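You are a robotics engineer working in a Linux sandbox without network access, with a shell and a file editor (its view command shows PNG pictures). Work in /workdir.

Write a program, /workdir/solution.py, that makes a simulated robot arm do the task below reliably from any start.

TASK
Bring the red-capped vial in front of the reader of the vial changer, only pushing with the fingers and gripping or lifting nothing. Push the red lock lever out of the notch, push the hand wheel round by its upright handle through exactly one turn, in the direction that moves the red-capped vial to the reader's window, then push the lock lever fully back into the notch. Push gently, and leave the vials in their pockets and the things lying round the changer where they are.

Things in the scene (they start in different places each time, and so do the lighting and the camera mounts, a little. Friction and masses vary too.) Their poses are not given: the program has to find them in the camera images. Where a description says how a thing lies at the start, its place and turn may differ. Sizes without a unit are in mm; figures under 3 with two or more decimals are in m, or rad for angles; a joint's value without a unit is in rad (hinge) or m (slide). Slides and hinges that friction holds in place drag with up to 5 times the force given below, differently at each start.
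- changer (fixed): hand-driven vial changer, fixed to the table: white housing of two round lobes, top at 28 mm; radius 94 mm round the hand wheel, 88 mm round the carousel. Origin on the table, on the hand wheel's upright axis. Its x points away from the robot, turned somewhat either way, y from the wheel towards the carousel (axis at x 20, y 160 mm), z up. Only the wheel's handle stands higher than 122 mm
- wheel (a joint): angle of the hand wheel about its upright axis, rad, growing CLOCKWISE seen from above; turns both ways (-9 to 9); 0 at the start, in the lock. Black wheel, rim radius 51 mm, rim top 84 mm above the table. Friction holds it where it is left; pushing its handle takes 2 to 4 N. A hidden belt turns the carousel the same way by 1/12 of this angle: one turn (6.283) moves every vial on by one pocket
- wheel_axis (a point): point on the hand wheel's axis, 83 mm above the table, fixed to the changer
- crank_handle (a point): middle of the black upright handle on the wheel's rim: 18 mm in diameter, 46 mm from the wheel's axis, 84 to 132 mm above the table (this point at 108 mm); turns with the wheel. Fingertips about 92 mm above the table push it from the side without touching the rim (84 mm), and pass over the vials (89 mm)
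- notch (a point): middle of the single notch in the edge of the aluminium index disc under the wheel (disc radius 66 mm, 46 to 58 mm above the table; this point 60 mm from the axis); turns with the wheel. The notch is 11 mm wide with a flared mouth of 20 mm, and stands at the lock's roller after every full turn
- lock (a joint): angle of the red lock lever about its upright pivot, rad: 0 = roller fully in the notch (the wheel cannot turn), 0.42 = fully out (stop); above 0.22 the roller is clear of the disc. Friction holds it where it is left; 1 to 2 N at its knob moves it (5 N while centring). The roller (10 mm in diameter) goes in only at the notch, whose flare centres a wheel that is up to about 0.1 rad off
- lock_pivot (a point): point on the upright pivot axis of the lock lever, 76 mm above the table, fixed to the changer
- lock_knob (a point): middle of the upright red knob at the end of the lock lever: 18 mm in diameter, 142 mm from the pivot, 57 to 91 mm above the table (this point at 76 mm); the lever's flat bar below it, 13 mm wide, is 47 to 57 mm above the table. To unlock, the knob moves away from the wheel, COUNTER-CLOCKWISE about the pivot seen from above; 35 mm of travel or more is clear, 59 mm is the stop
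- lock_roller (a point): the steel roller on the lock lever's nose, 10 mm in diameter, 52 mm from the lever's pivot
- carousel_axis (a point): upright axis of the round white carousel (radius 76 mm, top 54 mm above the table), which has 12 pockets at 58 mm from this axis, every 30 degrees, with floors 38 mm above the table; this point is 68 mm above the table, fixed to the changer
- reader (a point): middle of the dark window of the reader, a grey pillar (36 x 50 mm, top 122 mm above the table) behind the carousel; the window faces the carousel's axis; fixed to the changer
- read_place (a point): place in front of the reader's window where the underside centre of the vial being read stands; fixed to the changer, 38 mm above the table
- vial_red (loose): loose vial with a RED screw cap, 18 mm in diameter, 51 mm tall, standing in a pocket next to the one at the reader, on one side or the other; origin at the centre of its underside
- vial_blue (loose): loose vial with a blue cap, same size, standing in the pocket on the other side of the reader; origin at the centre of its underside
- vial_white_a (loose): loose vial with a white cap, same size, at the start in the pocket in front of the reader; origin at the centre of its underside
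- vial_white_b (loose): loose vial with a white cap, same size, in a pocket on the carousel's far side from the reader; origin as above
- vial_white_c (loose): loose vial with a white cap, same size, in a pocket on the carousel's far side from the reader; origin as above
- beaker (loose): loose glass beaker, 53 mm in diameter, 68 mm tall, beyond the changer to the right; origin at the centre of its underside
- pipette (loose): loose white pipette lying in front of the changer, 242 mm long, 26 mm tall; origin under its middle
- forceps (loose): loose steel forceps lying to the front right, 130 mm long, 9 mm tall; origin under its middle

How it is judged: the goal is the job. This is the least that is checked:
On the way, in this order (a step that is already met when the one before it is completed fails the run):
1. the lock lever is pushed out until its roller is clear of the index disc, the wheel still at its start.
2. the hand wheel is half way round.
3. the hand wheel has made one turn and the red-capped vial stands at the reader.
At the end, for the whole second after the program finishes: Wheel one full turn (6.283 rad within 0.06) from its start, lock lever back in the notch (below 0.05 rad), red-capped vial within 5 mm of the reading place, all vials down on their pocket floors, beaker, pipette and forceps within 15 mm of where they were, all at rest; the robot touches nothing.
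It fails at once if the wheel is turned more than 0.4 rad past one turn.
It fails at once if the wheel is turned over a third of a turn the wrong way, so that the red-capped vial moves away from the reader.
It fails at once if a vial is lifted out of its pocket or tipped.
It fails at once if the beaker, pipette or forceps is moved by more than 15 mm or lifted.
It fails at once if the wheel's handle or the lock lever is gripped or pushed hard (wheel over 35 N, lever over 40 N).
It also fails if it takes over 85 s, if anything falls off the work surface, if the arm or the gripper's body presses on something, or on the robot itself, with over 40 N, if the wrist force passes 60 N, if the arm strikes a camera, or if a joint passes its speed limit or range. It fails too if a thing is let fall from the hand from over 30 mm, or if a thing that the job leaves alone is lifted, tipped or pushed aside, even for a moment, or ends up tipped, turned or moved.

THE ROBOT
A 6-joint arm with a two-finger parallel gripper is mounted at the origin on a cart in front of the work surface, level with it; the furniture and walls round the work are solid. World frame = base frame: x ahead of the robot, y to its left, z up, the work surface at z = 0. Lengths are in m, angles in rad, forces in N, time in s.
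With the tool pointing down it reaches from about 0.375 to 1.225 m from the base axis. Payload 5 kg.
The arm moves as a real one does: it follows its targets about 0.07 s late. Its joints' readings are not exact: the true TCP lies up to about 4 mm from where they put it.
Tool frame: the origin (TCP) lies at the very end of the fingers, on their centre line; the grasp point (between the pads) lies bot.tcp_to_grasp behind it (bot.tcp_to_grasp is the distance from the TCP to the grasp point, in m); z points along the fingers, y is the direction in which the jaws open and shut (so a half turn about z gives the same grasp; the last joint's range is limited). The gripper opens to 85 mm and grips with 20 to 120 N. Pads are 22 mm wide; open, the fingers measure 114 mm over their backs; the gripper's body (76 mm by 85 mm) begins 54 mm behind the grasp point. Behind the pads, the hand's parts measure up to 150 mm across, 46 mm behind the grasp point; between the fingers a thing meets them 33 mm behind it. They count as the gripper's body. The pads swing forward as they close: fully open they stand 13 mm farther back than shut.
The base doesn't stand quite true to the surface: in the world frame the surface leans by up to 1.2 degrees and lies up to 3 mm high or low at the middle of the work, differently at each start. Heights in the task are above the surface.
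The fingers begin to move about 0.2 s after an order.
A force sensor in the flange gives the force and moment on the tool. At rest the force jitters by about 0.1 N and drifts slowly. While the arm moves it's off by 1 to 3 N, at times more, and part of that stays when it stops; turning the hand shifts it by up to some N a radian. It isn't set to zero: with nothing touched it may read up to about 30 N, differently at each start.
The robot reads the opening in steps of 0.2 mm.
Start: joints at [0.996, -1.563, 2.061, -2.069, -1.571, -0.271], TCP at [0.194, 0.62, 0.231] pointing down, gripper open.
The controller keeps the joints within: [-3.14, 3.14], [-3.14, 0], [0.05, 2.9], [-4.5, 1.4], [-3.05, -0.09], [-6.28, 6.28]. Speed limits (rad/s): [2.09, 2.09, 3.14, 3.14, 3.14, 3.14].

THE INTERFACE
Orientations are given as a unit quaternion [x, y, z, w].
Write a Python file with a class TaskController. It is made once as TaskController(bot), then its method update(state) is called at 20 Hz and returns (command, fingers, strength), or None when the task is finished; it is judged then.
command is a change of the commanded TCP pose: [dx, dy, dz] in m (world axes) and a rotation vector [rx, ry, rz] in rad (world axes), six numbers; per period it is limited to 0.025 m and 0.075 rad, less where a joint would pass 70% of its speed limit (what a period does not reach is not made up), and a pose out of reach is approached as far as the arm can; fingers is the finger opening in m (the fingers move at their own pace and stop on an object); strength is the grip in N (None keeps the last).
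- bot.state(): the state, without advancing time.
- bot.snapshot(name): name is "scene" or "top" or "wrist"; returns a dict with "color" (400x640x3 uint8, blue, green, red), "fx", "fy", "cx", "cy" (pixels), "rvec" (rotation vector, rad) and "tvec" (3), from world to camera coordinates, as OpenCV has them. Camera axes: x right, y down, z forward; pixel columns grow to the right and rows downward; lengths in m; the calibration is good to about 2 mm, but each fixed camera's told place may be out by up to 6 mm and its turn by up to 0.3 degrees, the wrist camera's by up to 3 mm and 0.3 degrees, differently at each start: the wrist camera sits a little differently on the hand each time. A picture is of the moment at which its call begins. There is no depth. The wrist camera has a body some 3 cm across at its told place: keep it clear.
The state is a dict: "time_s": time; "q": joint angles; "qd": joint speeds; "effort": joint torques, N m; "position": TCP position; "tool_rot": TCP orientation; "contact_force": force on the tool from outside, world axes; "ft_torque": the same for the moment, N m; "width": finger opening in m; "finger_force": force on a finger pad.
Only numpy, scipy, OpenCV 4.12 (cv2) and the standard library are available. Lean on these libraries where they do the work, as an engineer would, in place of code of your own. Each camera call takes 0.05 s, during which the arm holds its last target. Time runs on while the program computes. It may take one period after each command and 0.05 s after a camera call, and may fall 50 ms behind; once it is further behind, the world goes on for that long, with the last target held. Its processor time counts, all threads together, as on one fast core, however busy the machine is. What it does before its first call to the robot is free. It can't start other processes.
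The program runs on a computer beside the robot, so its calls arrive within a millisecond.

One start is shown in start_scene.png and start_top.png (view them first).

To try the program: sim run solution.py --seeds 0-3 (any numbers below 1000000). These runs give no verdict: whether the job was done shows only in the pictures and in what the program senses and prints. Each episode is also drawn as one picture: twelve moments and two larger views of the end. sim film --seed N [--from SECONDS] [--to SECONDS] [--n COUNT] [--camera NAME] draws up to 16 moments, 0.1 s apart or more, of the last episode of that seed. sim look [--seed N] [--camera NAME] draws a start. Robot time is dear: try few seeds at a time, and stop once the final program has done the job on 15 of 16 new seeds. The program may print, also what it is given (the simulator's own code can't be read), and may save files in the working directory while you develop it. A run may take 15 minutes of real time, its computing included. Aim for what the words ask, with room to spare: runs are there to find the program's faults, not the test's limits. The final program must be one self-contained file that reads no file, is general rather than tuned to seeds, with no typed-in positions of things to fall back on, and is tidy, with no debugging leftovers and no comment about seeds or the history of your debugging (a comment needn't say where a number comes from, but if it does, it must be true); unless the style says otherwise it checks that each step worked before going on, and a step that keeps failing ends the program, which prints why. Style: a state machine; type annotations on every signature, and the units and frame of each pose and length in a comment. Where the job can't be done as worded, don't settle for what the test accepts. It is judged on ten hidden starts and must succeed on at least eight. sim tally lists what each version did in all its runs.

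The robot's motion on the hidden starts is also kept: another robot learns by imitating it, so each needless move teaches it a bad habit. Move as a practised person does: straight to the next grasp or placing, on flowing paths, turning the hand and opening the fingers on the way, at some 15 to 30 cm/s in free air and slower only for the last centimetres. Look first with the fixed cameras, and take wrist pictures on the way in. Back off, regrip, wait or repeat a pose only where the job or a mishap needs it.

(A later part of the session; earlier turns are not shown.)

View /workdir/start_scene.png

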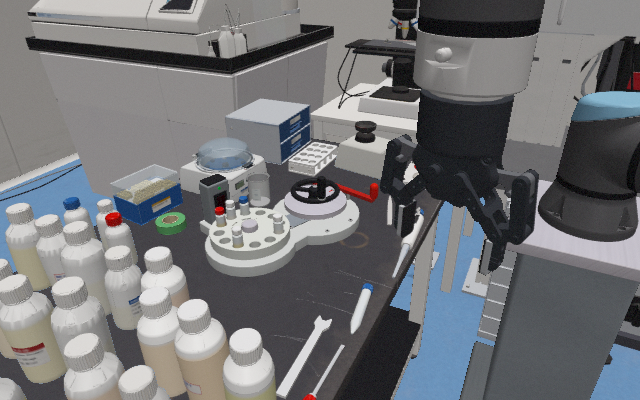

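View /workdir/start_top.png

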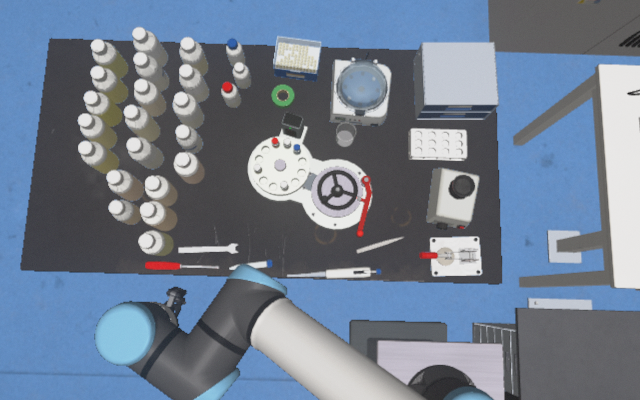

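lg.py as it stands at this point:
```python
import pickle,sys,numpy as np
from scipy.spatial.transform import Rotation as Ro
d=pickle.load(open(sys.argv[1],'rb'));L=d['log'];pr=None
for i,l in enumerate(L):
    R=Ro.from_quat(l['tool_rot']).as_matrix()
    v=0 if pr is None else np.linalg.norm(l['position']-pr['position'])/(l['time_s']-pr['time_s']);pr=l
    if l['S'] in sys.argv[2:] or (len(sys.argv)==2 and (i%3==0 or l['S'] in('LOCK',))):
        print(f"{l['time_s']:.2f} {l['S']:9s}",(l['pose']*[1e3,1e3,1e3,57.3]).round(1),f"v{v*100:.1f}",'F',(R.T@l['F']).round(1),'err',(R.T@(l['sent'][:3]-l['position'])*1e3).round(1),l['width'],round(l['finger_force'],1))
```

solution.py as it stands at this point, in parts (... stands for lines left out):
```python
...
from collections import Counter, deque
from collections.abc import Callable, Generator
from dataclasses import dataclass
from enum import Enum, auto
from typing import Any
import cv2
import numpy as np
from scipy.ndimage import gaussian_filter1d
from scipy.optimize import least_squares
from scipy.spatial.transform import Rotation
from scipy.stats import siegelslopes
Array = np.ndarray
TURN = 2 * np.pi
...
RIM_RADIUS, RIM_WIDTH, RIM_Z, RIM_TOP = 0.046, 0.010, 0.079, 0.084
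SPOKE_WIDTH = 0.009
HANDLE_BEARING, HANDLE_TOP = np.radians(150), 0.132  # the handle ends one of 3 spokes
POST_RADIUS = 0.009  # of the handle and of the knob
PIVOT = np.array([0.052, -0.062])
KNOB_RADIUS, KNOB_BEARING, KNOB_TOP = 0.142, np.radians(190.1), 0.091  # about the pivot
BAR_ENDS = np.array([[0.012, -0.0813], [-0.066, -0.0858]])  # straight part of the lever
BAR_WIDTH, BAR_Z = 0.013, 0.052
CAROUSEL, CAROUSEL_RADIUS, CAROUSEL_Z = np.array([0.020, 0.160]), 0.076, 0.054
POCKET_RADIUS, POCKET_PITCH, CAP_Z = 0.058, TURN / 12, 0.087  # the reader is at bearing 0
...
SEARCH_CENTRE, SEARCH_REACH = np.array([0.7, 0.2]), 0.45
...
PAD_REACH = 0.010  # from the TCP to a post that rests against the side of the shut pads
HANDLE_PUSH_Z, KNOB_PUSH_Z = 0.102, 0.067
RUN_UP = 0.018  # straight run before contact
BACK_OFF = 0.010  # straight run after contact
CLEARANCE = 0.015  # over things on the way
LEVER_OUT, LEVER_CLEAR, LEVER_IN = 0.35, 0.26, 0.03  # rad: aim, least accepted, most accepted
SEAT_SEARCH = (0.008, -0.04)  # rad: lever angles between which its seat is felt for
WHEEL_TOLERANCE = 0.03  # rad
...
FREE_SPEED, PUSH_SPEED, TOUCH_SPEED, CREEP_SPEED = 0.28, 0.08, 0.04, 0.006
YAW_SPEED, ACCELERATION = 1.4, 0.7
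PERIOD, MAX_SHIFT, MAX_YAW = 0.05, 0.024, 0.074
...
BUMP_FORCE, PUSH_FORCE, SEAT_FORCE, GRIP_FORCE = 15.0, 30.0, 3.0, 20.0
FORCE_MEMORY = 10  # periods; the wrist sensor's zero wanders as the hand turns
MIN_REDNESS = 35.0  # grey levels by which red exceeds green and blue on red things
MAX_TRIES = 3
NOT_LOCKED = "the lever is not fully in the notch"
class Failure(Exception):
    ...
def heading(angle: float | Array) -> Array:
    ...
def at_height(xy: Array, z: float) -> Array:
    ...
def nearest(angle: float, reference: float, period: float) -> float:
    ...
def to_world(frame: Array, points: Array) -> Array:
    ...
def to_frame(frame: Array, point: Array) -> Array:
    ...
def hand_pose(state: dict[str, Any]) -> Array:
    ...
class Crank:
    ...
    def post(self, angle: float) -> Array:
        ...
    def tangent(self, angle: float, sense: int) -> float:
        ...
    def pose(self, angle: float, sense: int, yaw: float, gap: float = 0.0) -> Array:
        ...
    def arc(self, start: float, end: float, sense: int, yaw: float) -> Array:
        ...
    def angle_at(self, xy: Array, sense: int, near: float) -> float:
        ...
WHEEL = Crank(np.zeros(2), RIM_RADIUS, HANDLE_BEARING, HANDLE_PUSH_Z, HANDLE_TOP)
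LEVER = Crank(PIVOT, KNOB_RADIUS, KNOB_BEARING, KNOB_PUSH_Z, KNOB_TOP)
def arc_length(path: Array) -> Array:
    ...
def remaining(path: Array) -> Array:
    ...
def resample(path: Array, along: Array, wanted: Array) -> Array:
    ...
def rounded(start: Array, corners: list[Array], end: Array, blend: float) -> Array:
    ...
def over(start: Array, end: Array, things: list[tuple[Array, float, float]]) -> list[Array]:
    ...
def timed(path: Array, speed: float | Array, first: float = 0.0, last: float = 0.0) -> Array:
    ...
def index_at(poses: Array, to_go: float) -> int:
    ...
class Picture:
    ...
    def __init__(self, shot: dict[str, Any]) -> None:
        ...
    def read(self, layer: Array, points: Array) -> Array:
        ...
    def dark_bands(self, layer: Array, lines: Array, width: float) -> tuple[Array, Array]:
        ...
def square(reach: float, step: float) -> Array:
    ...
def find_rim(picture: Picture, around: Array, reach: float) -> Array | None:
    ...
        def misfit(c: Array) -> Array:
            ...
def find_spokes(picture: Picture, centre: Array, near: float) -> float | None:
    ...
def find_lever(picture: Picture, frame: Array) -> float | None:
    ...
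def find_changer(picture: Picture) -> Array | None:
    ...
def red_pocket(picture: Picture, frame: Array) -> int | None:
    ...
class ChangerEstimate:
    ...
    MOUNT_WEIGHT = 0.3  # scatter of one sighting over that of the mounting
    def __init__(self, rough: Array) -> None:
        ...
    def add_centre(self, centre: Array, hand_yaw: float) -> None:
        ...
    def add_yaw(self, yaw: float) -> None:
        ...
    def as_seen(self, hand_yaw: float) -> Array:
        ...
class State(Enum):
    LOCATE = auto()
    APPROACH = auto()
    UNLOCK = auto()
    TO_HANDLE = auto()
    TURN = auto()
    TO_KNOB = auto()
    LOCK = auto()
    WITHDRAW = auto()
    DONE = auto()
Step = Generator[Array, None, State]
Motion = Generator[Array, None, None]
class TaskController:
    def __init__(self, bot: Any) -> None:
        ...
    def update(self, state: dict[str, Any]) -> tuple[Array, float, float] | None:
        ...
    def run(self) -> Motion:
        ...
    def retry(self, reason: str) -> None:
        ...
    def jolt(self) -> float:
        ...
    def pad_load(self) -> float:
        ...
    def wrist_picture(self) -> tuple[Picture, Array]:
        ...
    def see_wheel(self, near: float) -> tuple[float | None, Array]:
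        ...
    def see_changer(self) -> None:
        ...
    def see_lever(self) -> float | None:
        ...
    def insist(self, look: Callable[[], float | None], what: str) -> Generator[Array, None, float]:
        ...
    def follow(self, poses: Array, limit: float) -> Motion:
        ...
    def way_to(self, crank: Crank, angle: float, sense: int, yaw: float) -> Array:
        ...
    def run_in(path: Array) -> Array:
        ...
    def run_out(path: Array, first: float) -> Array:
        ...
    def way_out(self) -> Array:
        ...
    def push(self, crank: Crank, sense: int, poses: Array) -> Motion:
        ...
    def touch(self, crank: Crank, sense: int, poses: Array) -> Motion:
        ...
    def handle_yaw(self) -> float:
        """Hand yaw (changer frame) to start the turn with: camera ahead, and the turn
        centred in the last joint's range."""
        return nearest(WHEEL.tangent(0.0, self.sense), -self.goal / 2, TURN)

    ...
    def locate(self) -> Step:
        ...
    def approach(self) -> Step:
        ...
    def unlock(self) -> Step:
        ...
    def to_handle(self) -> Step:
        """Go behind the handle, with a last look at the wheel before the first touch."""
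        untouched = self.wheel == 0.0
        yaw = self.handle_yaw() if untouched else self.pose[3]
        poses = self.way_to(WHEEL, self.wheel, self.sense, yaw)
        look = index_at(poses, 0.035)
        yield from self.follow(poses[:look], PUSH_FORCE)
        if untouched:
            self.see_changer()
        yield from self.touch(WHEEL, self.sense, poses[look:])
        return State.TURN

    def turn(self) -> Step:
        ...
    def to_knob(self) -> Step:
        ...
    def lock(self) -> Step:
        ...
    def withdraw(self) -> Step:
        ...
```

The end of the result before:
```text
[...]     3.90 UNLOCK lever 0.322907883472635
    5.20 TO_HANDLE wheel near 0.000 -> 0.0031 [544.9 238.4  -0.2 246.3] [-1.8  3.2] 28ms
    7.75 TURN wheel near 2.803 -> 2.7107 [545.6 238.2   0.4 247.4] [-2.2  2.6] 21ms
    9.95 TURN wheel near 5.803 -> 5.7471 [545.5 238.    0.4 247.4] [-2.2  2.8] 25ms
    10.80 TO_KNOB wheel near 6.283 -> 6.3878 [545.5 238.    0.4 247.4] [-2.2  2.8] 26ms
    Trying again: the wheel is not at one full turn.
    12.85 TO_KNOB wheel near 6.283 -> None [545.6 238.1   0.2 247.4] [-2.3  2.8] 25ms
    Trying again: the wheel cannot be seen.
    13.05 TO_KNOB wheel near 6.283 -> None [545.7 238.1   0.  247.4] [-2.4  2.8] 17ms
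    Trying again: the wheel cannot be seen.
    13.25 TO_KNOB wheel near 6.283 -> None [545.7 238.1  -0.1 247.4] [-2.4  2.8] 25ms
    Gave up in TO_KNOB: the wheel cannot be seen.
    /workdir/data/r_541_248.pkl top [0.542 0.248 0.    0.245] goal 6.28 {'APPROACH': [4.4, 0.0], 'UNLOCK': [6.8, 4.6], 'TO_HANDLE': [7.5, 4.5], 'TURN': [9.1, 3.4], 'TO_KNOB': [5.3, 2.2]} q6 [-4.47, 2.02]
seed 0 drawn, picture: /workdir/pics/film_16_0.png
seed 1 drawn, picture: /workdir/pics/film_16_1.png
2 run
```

```bash
cd /workdir; python - <<'E'
s=open('solution.py').read()
def rep(a,b,n=1):
    global s
    assert s.count(a)==n,(a,s.count(a)); s=s.replace(a,b)
rep('''        """Hand yaw (changer frame) to start the turn with: camera ahead, and the turn
        centred in the last joint's range."""
        return nearest(WHEEL.tangent(0.0, self.sense), -self.goal / 2, TURN)
''','''        """Hand yaw (changer frame) for pushing the handle from where it stands.

        The camera leads, and the whole turn is centred in the last joint's range.
        """
        return nearest(WHEEL.tangent(self.wheel, self.sense), self.wheel - self.goal / 2, TURN)
''')
rep('''        untouched = self.wheel == 0.0
        yaw = self.handle_yaw() if untouched else self.pose[3]
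        poses = self.way_to(WHEEL, self.wheel, self.sense, yaw)
''','''        poses = self.way_to(WHEEL, self.wheel, self.sense, self.handle_yaw())
''')
rep("        if untouched:\n","        if self.wheel == 0.0:\n")
open('solution.py','w').write(s)
E
cat solution.py devtail.py fault.py > devf.py; sim run devf.py --seeds 1; cat solution.py devtail.py > dev.py; sim run dev.py --seeds 6-9
```

```text
seed 1: ran (20.15 s)
  peaks (forces smoothed over 0.04 s; joint_speed as a share of its limit): {'wrist_N': 14.69, 'joint_speed': 0.59}
  printed:
    2.15 APPROACH wheel near 0.000 -> 0.0022 [545.5 241.9  -0.6 245. ] [-0.  0.] 15ms
    2.45 APPROACH wheel near 0.000 -> -0.0018 [545.7 241.9  -0.5 247.2] [-0.2 -0. ] 13ms
    3.90 UNLOCK lever 0.322907883472635
    5.20 TO_HANDLE wheel near 0.000 -> 0.0031 [544.9 238.4  -0.2 246.3] [-1.8  3.2] 15ms
    7.75 TURN wheel near 2.803 -> 2.7107 [545.6 238.2   0.4 247.4] [-2.2  2.6] 13ms
    9.95 TURN wheel near 5.803 -> 5.7471 [545.5 238.    0.4 247.4] [-2.2  2.8] 12ms
    10.80 TO_KNOB wheel near 6.283 -> 6.3878 [545.5 238.    0.4 247.4] [-2.2  2.8] 12ms
    Trying again: the wheel is not at one full turn.
    13.75 TO_KNOB wheel near 6.283 -> 6.2866 [545.6 238.1   0.4 247.4] [-2.1  2.7] 32ms
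    16.40 WITHDRAW lever 0.11666277516935572
    Trying again: the lever is not fully in the notch.
    18.80 WITHDRAW lever 0.006381796428816297
    Done: the red-capped vial is at the reader and the wheel is locked.
    /workdir/data/r_541_248.pkl top [0.542 0.248 0.    0.245] goal 6.28 {'APPROACH': [4.4, 0.0], 'UNLOCK': [6.8, 4.6], 'TO_HANDLE': [7.5, 4.5], 'TURN': [9.1, 3.4], 'TO_KNOB': [6.2, 2.4], 'LOCK': [7.1, 9.5], 'WITHDRAW': [16.1, 14.4], 'DONE': [9.8, 0.0]} q6 [-4.35, 2.02]
seed 1 drawn, picture: /workdir/pics/film_17_1.png
1 run
seed 6: ran (15.35 s)
  peaks (forces smoothed over 0.04 s; joint_speed as a share of its limit): {'wrist_N': 12.83, 'joint_speed': 0.63}
  printed:
    2.20 APPROACH wheel near 0.000 -> 0.012 [513.2 172.3   3.5 -73. ] [ 0. -0.] 29ms
    2.50 APPROACH wheel near 0.000 -> 0.013 [513.  172.3   3.4 -61. ] [ 0.1 -0.1] 17ms
    3.95 UNLOCK lever 0.34969792437905933
    4.75 TO_HANDLE wheel near 0.000 -> -0.0118 [512.9 173.4   3.6 -54.5] [-0.9  0. ] 16ms
    7.25 TURN wheel near -2.683 -> -2.5879 [512.3 172.7   4.1 -58.4] [-0.2 -0.5] 15ms
    9.45 TURN wheel near -5.683 -> -5.5943 [512.3 172.7   4.1 -58.4] [-0.2 -0.5] 18ms
    10.35 TO_KNOB wheel near -6.283 -> -6.2751 [512.2 172.7   4.2 -58.4] [-0.3 -0.5] 21ms
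    14.00 WITHDRAW lever -0.009063042166757816
    Done: the red-capped vial is at the reader and the wheel is locked.
    /workdir/data/r_513_174.pkl top [ 0.514  0.175  0.    -0.073] goal -6.28 {'APPROACH': [6.4, 5.2], 'UNLOCK': [8.6, 4.9], 'TO_HANDLE': [7.6, 4.5], 'TURN': [5.3, 3.3], 'TO_KNOB': [5.5, 2.0], 'LOCK': [8.0, 7.5], 'WITHDRAW': [13.6, 12.9], 'DONE': [7.0, 0.0]} q6 [-2.32, 5.3]
seed 7: ran (14.5 s)
  peaks (forces smoothed over 0.04 s; joint_speed as a share of its limit): {'wrist_N': 11.16, 'joint_speed': 0.6}
  printed:
    1.75 APPROACH wheel near 0.000 -> -0.0038 [ 507.3  288.3    2.7 -302.4] [-0. -0.] 13ms
    2.05 APPROACH wheel near 0.000 -> 0.0006 [ 507.   288.4    2.6 -306.3] [ 0. -0.] 16ms
    3.50 UNLOCK lever 0.3544295736422278
    4.30 TO_HANDLE wheel near 0.000 -> 0.0054 [ 507.6  289.4    2.6 -306. ] [-1.   0.5] 14ms
    6.80 TURN wheel near -2.683 -> -2.5681 [ 508.   288.7    2.9 -304.2] [-0.3  1.1] 23ms
    9.00 TURN wheel near -5.683 -> -5.6167 [ 507.9  288.7    2.8 -304.2] [-0.3  1.1] 17ms
    9.85 TO_KNOB wheel near -6.283 -> -6.2865 [ 507.9  288.6    2.8 -304.2] [-0.4  1.1] 24ms
    13.15 WITHDRAW lever 0.0004940193526095926
    Done: the red-capped vial is at the reader and the wheel is locked.
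    /workdir/data/r_507_291.pkl top [ 0.508  0.291  0.    -0.302] goal -6.28 {'APPROACH': [3.1, 0.0], 'UNLOCK': [5.4, 3.1], 'TO_HANDLE': [6.5, 2.9], 'TURN': [6.8, 3.5], 'TO_KNOB': [5.9, 2.0], 'LOCK': [6.3, 5.0], 'WITHDRAW': [10.8, 10.8], 'DONE': [2.4, 0.0]} q6 [-1.72, 5.78]
seed 8: ran (15.75 s)
  peaks (forces smoothed over 0.04 s; joint_speed as a share of its limit): {'wrist_N': 11.82, 'joint_speed': 0.5}
  printed:
    2.05 APPROACH wheel near 0.000 -> -0.0053 [539.3 259.6  -0.6 116.1] [0. 0.] 25ms
    2.35 APPROACH wheel near 0.000 -> 0.0 [540.  259.8  -0.7 110.8] [-0.5 -0.3] 32ms
    3.80 UNLOCK lever 0.33321160466018984
    5.10 TO_HANDLE wheel near 0.000 -> 0.0026 [539.5 258.4  -0.2 110.9] [-1.1  0.9] 16ms
    7.60 TURN wheel near 2.683 -> 2.6071 [539.1 258.1   0.2 111.7] [-1.3  1.4] 18ms
    9.80 TURN wheel near 5.683 -> 5.6221 [539.2 258.1   0.5 111.7] [-1.4  1.4] 37ms
    10.65 TO_KNOB wheel near 6.283 -> 6.2801 [539.2 258.1   0.6 111.7] [-1.4  1.4] 23ms
    14.40 WITHDRAW lever -0.008250362010223687
    Done: the red-capped vial is at the reader and the wheel is locked.
    /workdir/data/r_539_257.pkl top [0.54  0.257 0.    0.116] goal 6.28 {'APPROACH': [4.7, 0.0], 'UNLOCK': [7.1, 4.9], 'TO_HANDLE': [7.7, 4.8], 'TURN': [8.3, 6.7], 'TO_KNOB': [5.2, 1.9], 'LOCK': [7.3, 5.2], 'WITHDRAW': [12.3, 11.4], 'DONE': [5.0, 0.0]} q6 [-5.47, 2.2]
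seed 9: ran (15.8 s)
  peaks (forces smoothed over 0.04 s; joint_speed as a share of its limit): {'wrist_N': 9.19, 'joint_speed': 0.52}
  printed:
    2.00 APPROACH wheel near 0.000 -> 0.0029 [493.6 255.4  -0.2 281. ] [ 0. -0.] 24ms
    2.30 APPROACH wheel near 0.000 -> -0.0009 [494.3 256.4  -0.7 283.9] [-0.4 -0.9] 35ms
    3.75 UNLOCK lever 0.3526730130499689
    5.05 TO_HANDLE wheel near 0.000 -> 0.0031 [494.2 256.3  -0.1 283.5] [-0.4 -0.7] 26ms
    7.55 TURN wheel near 2.683 -> 2.5928 [494.1 256.2   0.4 284.5] [-0.5 -0.6] 39ms
    9.75 TURN wheel near 5.683 -> 5.6365 [494.2 256.1   0.5 284.5] [-0.6 -0.6] 14ms
    10.60 TO_KNOB wheel near 6.283 -> 6.2764 [494.3 256.1   0.5 284.5] [-0.7 -0.6] 15ms
    14.45 WITHDRAW lever -0.0034393069029902273
    Done: the red-capped vial is at the reader and the wheel is locked.
    /workdir/data/r_501_260.pkl top [0.501 0.261 0.    0.281] goal 6.28 {'APPROACH': [4.0, 0.0], 'UNLOCK': [4.1, 2.6], 'TO_HANDLE': [6.2, 2.3], 'TURN': [5.5, 3.4], 'TO_KNOB': [5.3, 2.0], 'LOCK': [5.0, 3.1], 'WITHDRAW': [9.8, 9.2], 'DONE': [2.9, 0.0]} q6 [-5.69, 2.04]
seed 6 drawn, picture: /workdir/pics/film_21_6.png
seed 7 drawn, picture: /workdir/pics/film_21_7.png
seed 8 drawn, picture: /workdir/pics/film_21_8.png
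seed 9 drawn, picture: /workdir/pics/film_21_9.png
4 run
```

```bash
cd /workdir; python - <<'E'
import pickle,cv2,numpy as np
d=pickle.load(open('data/r_513_174.pkl','rb'));P=[p['color'] for p in d['pics']];print(len(P))
cv2.imwrite('pics/W.png',np.vstack([np.hstack([P[j] for j in r]) for r in ((0,1,2),(3,4,7),(8,9,6))]))
E
python lg.py data/r_513_174.pkl LOCK WITHDRAW | tail -32; sim film --seed 6 --from 10.5 --to 14 --n 8 --camera scene
```

View /workdir/pics/W.png

```text
10
12.40 LOCK      [ -82.9 -110.1   67.  -258. ] v8.0 F [ 2.  -3.6 -6.9] err [ 7.8 -0.8  0.1] 0.0 2.5
12.45 LOCK      [ -83.5 -108.6   67.  -258.7] v7.5 F [ 1.8 -1.5 -4.7] err [ 5.6 -0.6  0.1] 0.0 2.4
12.50 LOCK      [ -83.8 -107.7   67.  -259. ] v5.8 F [ 1.4 -0.7 -4.3] err [ 3.7 -0.4  0.1] 0.0 2.4
12.55 LOCK      [ -84.  -107.1   67.  -259.3] v3.9 F [ 0.7 -0.3 -3.8] err [ 2.4 -0.3  0.1] 0.0 2.5
12.60 LOCK      [ -84.1 -106.7   67.  -259.5] v2.5 F [ 0.3 -0.9 -2.8] err [ 1.6 -0.2  0.1] 0.0 2.5
12.65 LOCK      [ -84.2 -106.4   67.  -259.6] v1.5 F [ 0.3 -0.7 -2.3] err [ 1.2 -0.1  0.1] 0.0 2.5
12.70 LOCK      [ -84.3 -106.1   67.  -259.7] v1.0 F [ 1.5 -0.3 -1.5] err [ 1.  -0.1  0.1] 0.0 2.5
12.75 LOCK      [ -84.4 -105.8   67.  -259.8] v0.7 F [ 0.6 -0.8 -0.7] err [ 0.9 -0.1  0.1] 0.0 2.5
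12.80 LOCK      [ -84.5 -105.6   67.  -259.9] v0.6 F [ 1.6 -0.8 -0.2] err [ 0.9 -0.1  0.1] 0.0 2.5
12.85 LOCK      [ -84.6 -105.3   67.  -260.1] v0.6 F [-0.4  0.3  0.6] err [ 0.9 -0.1  0.1] 0.0 2.5
12.90 LOCK      [ -84.7 -105.    67.  -260.2] v0.6 F [-0.2 -0.1 -0.2] err [ 0.9 -0.1  0.1] 0.0 2.5
12.95 LOCK      [ -84.8 -104.7   67.  -260.3] v0.6 F [-0.6 -0.5 -0.2] err [ 1.  -0.1  0.1] 0.0 2.4
13.00 LOCK      [ -84.8 -104.4   67.  -260.4] v0.6 F [ 0.1 -0.4  0.3] err [ 1.  -0.1  0.1] 0.0 2.4
13.05 LOCK      [ -84.9 -104.1   67.  -260.5] v0.6 F [0.5 0.5 0.5] err [ 1.  -0.1  0.1] 0.0 2.4
13.10 LOCK      [ -85.  -103.8   67.  -260.7] v0.6 F [0.1 0.5 0.6] err [ 0.9 -0.1  0.1] 0.0 2.4
13.15 LOCK      [ -85.1 -103.6   67.  -260.8] v0.6 F [0.4 0.8 0. ] err [ 1.  -0.1  0.1] 0.0 2.4
13.20 LOCK      [ -85.2 -103.3   67.  -260.9] v0.6 F [0.4 0.4 0.3] err [ 0.9 -0.1  0.1] 0.0 2.4
13.25 LOCK      [ -85.3 -103.    67.  -261. ] v0.6 F [0.  0.1 0.2] err [ 0.9 -0.1  0.1] 0.0 2.4
13.30 LOCK      [ -85.4 -102.7   67.  -261.1] v0.6 F [0.2 0.8 0.2] err [ 0.9 -0.1  0.1] 0.0 2.4
13.35 LOCK      [ -85.4 -102.4   67.  -261.3] v0.6 F [-0.4  0.5  0.2] err [ 0.9 -0.1  0.1] 0.0 2.4
13.40 LOCK      [ -85.5 -102.1   67.  -261.4] v0.6 F [-2.7  0.2  0.7] err [ 1.  -0.1  0.1] 0.0 3.8
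13.45 WITHDRAW  [ -85.4 -102.8   67.7 -261.4] v0.3 F [-6.8 -0.3  1. ] err [ 0.1 -0.1 -0.6] 0.0 5.7
13.50 WITHDRAW  [ -85.1 -104.8   69.7 -261.4] v0.2 F [-7.8 -0.2  3. ] err [-1.9 -0.1 -2.5] 0.0 6.5
13.55 WITHDRAW  [ -84.6 -108.    73.1 -261.4] v1.2 F [1.9 4.2 9.2] err [-4.8  0.  -5.4] 0.0 1.9
13.60 WITHDRAW  [ -84.3 -110.7   78.  -261.4] v3.8 F [6.4 3.4 5.1] err [-6.3  0.2 -8.8] 0.0 0.0
13.65 WITHDRAW  [ -84.1 -111.9   84.6 -261.4] v7.7 F [5.2 3.9 5.3] err [ -5.    0.2 -12.6] 0.0 0.0
13.70 WITHDRAW  [ -84.1 -112.    93.2 -261.4] v10.3 F [5.  3.7 5.7] err [ -2.5   0.2 -16.7] 0.0 0.0
13.75 WITHDRAW  [ -84.1 -112.   101.7 -261.4] v12.7 F [4.9 4.2 4.5] err [ -0.8   0.2 -19.2] 0.0 0.0
13.80 WITHDRAW  [ -84.1 -112.   108.4 -261.4] v15.6 F [4.9 4.  3.9] err [ -0.1   0.2 -18.1] 0.0 0.0
13.85 WITHDRAW  [ -84.1 -112.   113.2 -261.4] v16.8 F [7.6 4.4 2.8] err [  0.    0.  -14.5] 0.0 0.0
13.90 WITHDRAW  [ -84.1 -112.   116.  -261.4] v14.7 F [11.9  3.8  1.6] err [  0.1  -0.1 -10. ] 0.0 0.0
13.95 WITHDRAW  [ -84.1 -112.   117.  -261.4] v11.1 F [13.3  2.9 -0.2] err [ 0.1 -0.3 -5.4] 0.0 0.0
picture: /workdir/pics/part_0_6.png
```

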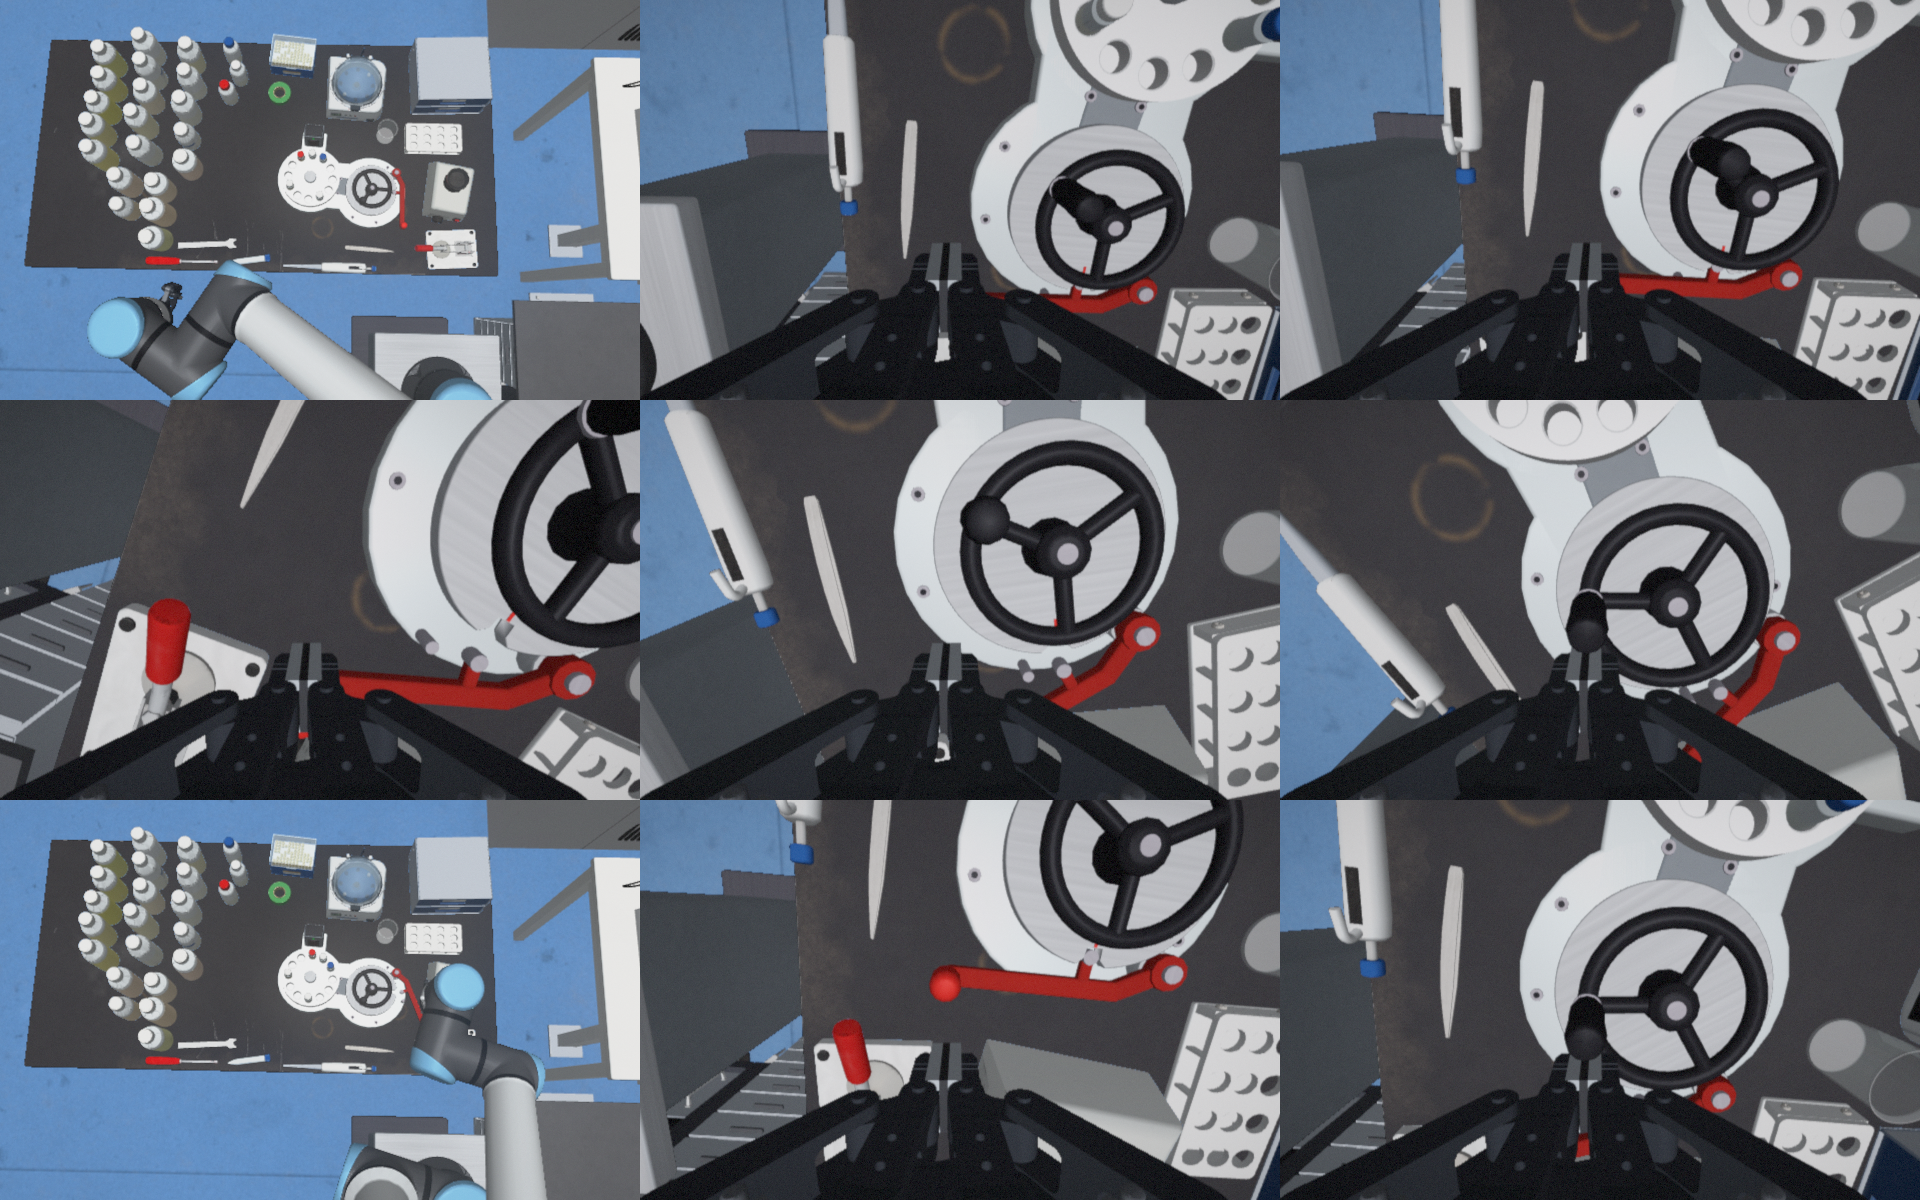

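View /workdir/pics/part_0_6.png

```bash
cd /workdir; time sim look --seed 20 --camera top; sim tally
```

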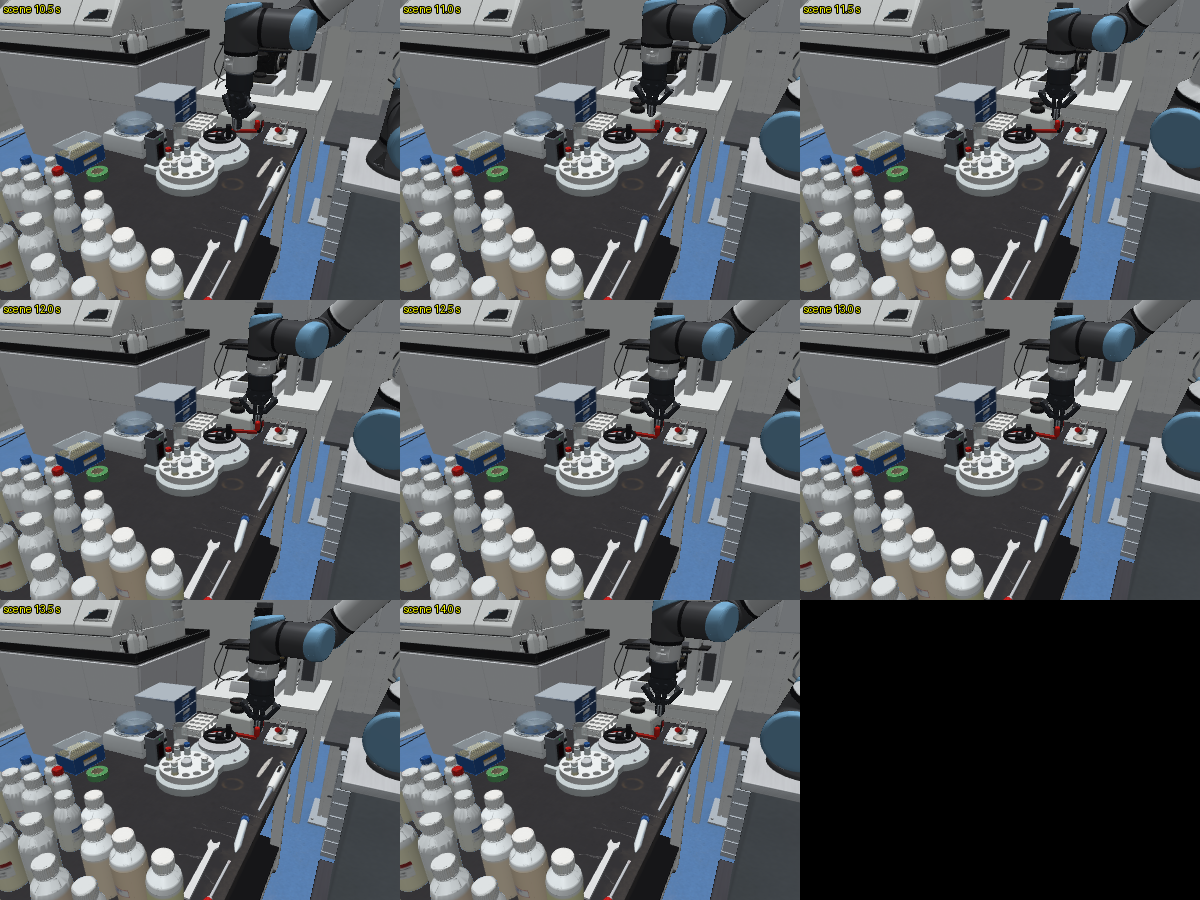

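```text
picture: /workdir/pics/look_1.png
version 1, grab.py: 6 runs, on seeds 0-5; peak wrist force 0 N, highest fall 0 mm, largest shift of a thing to be left alone 0 mm
version 2, grab2.py: 2 runs, on seeds 0-1; peak wrist force 4 N, highest fall 0 mm, largest shift of a thing to be left alone 0 mm
version 3, dev.py: 2 runs, on seeds 0-1; peak wrist force 7 N, highest fall 0 mm, largest shift of a thing to be left alone 0 mm
version 4, dev.py: 4 runs, on seeds 2-5; peak wrist force 16 N, highest fall 0 mm, largest shift of a thing to be left alone 0 mm
version 5, devf.py: 2 runs, on seeds 0-1; peak wrist force 14 N, highest fall 0 mm, largest shift of a thing to be left alone 0 mm
version 6, devf.py: 1 runs, on seeds 1; peak wrist force 15 N, highest fall 0 mm, largest shift of a thing to be left alone 0 mm
version 7, dev.py: 4 runs, on seeds 6-9; peak wrist force 13 N, highest fall 0 mm, largest shift of a thing to be left alone 0 mm
The program as it stands hasn't run.

real	0m5.119s
user	0m0.038s
sys	0m0.008s
```

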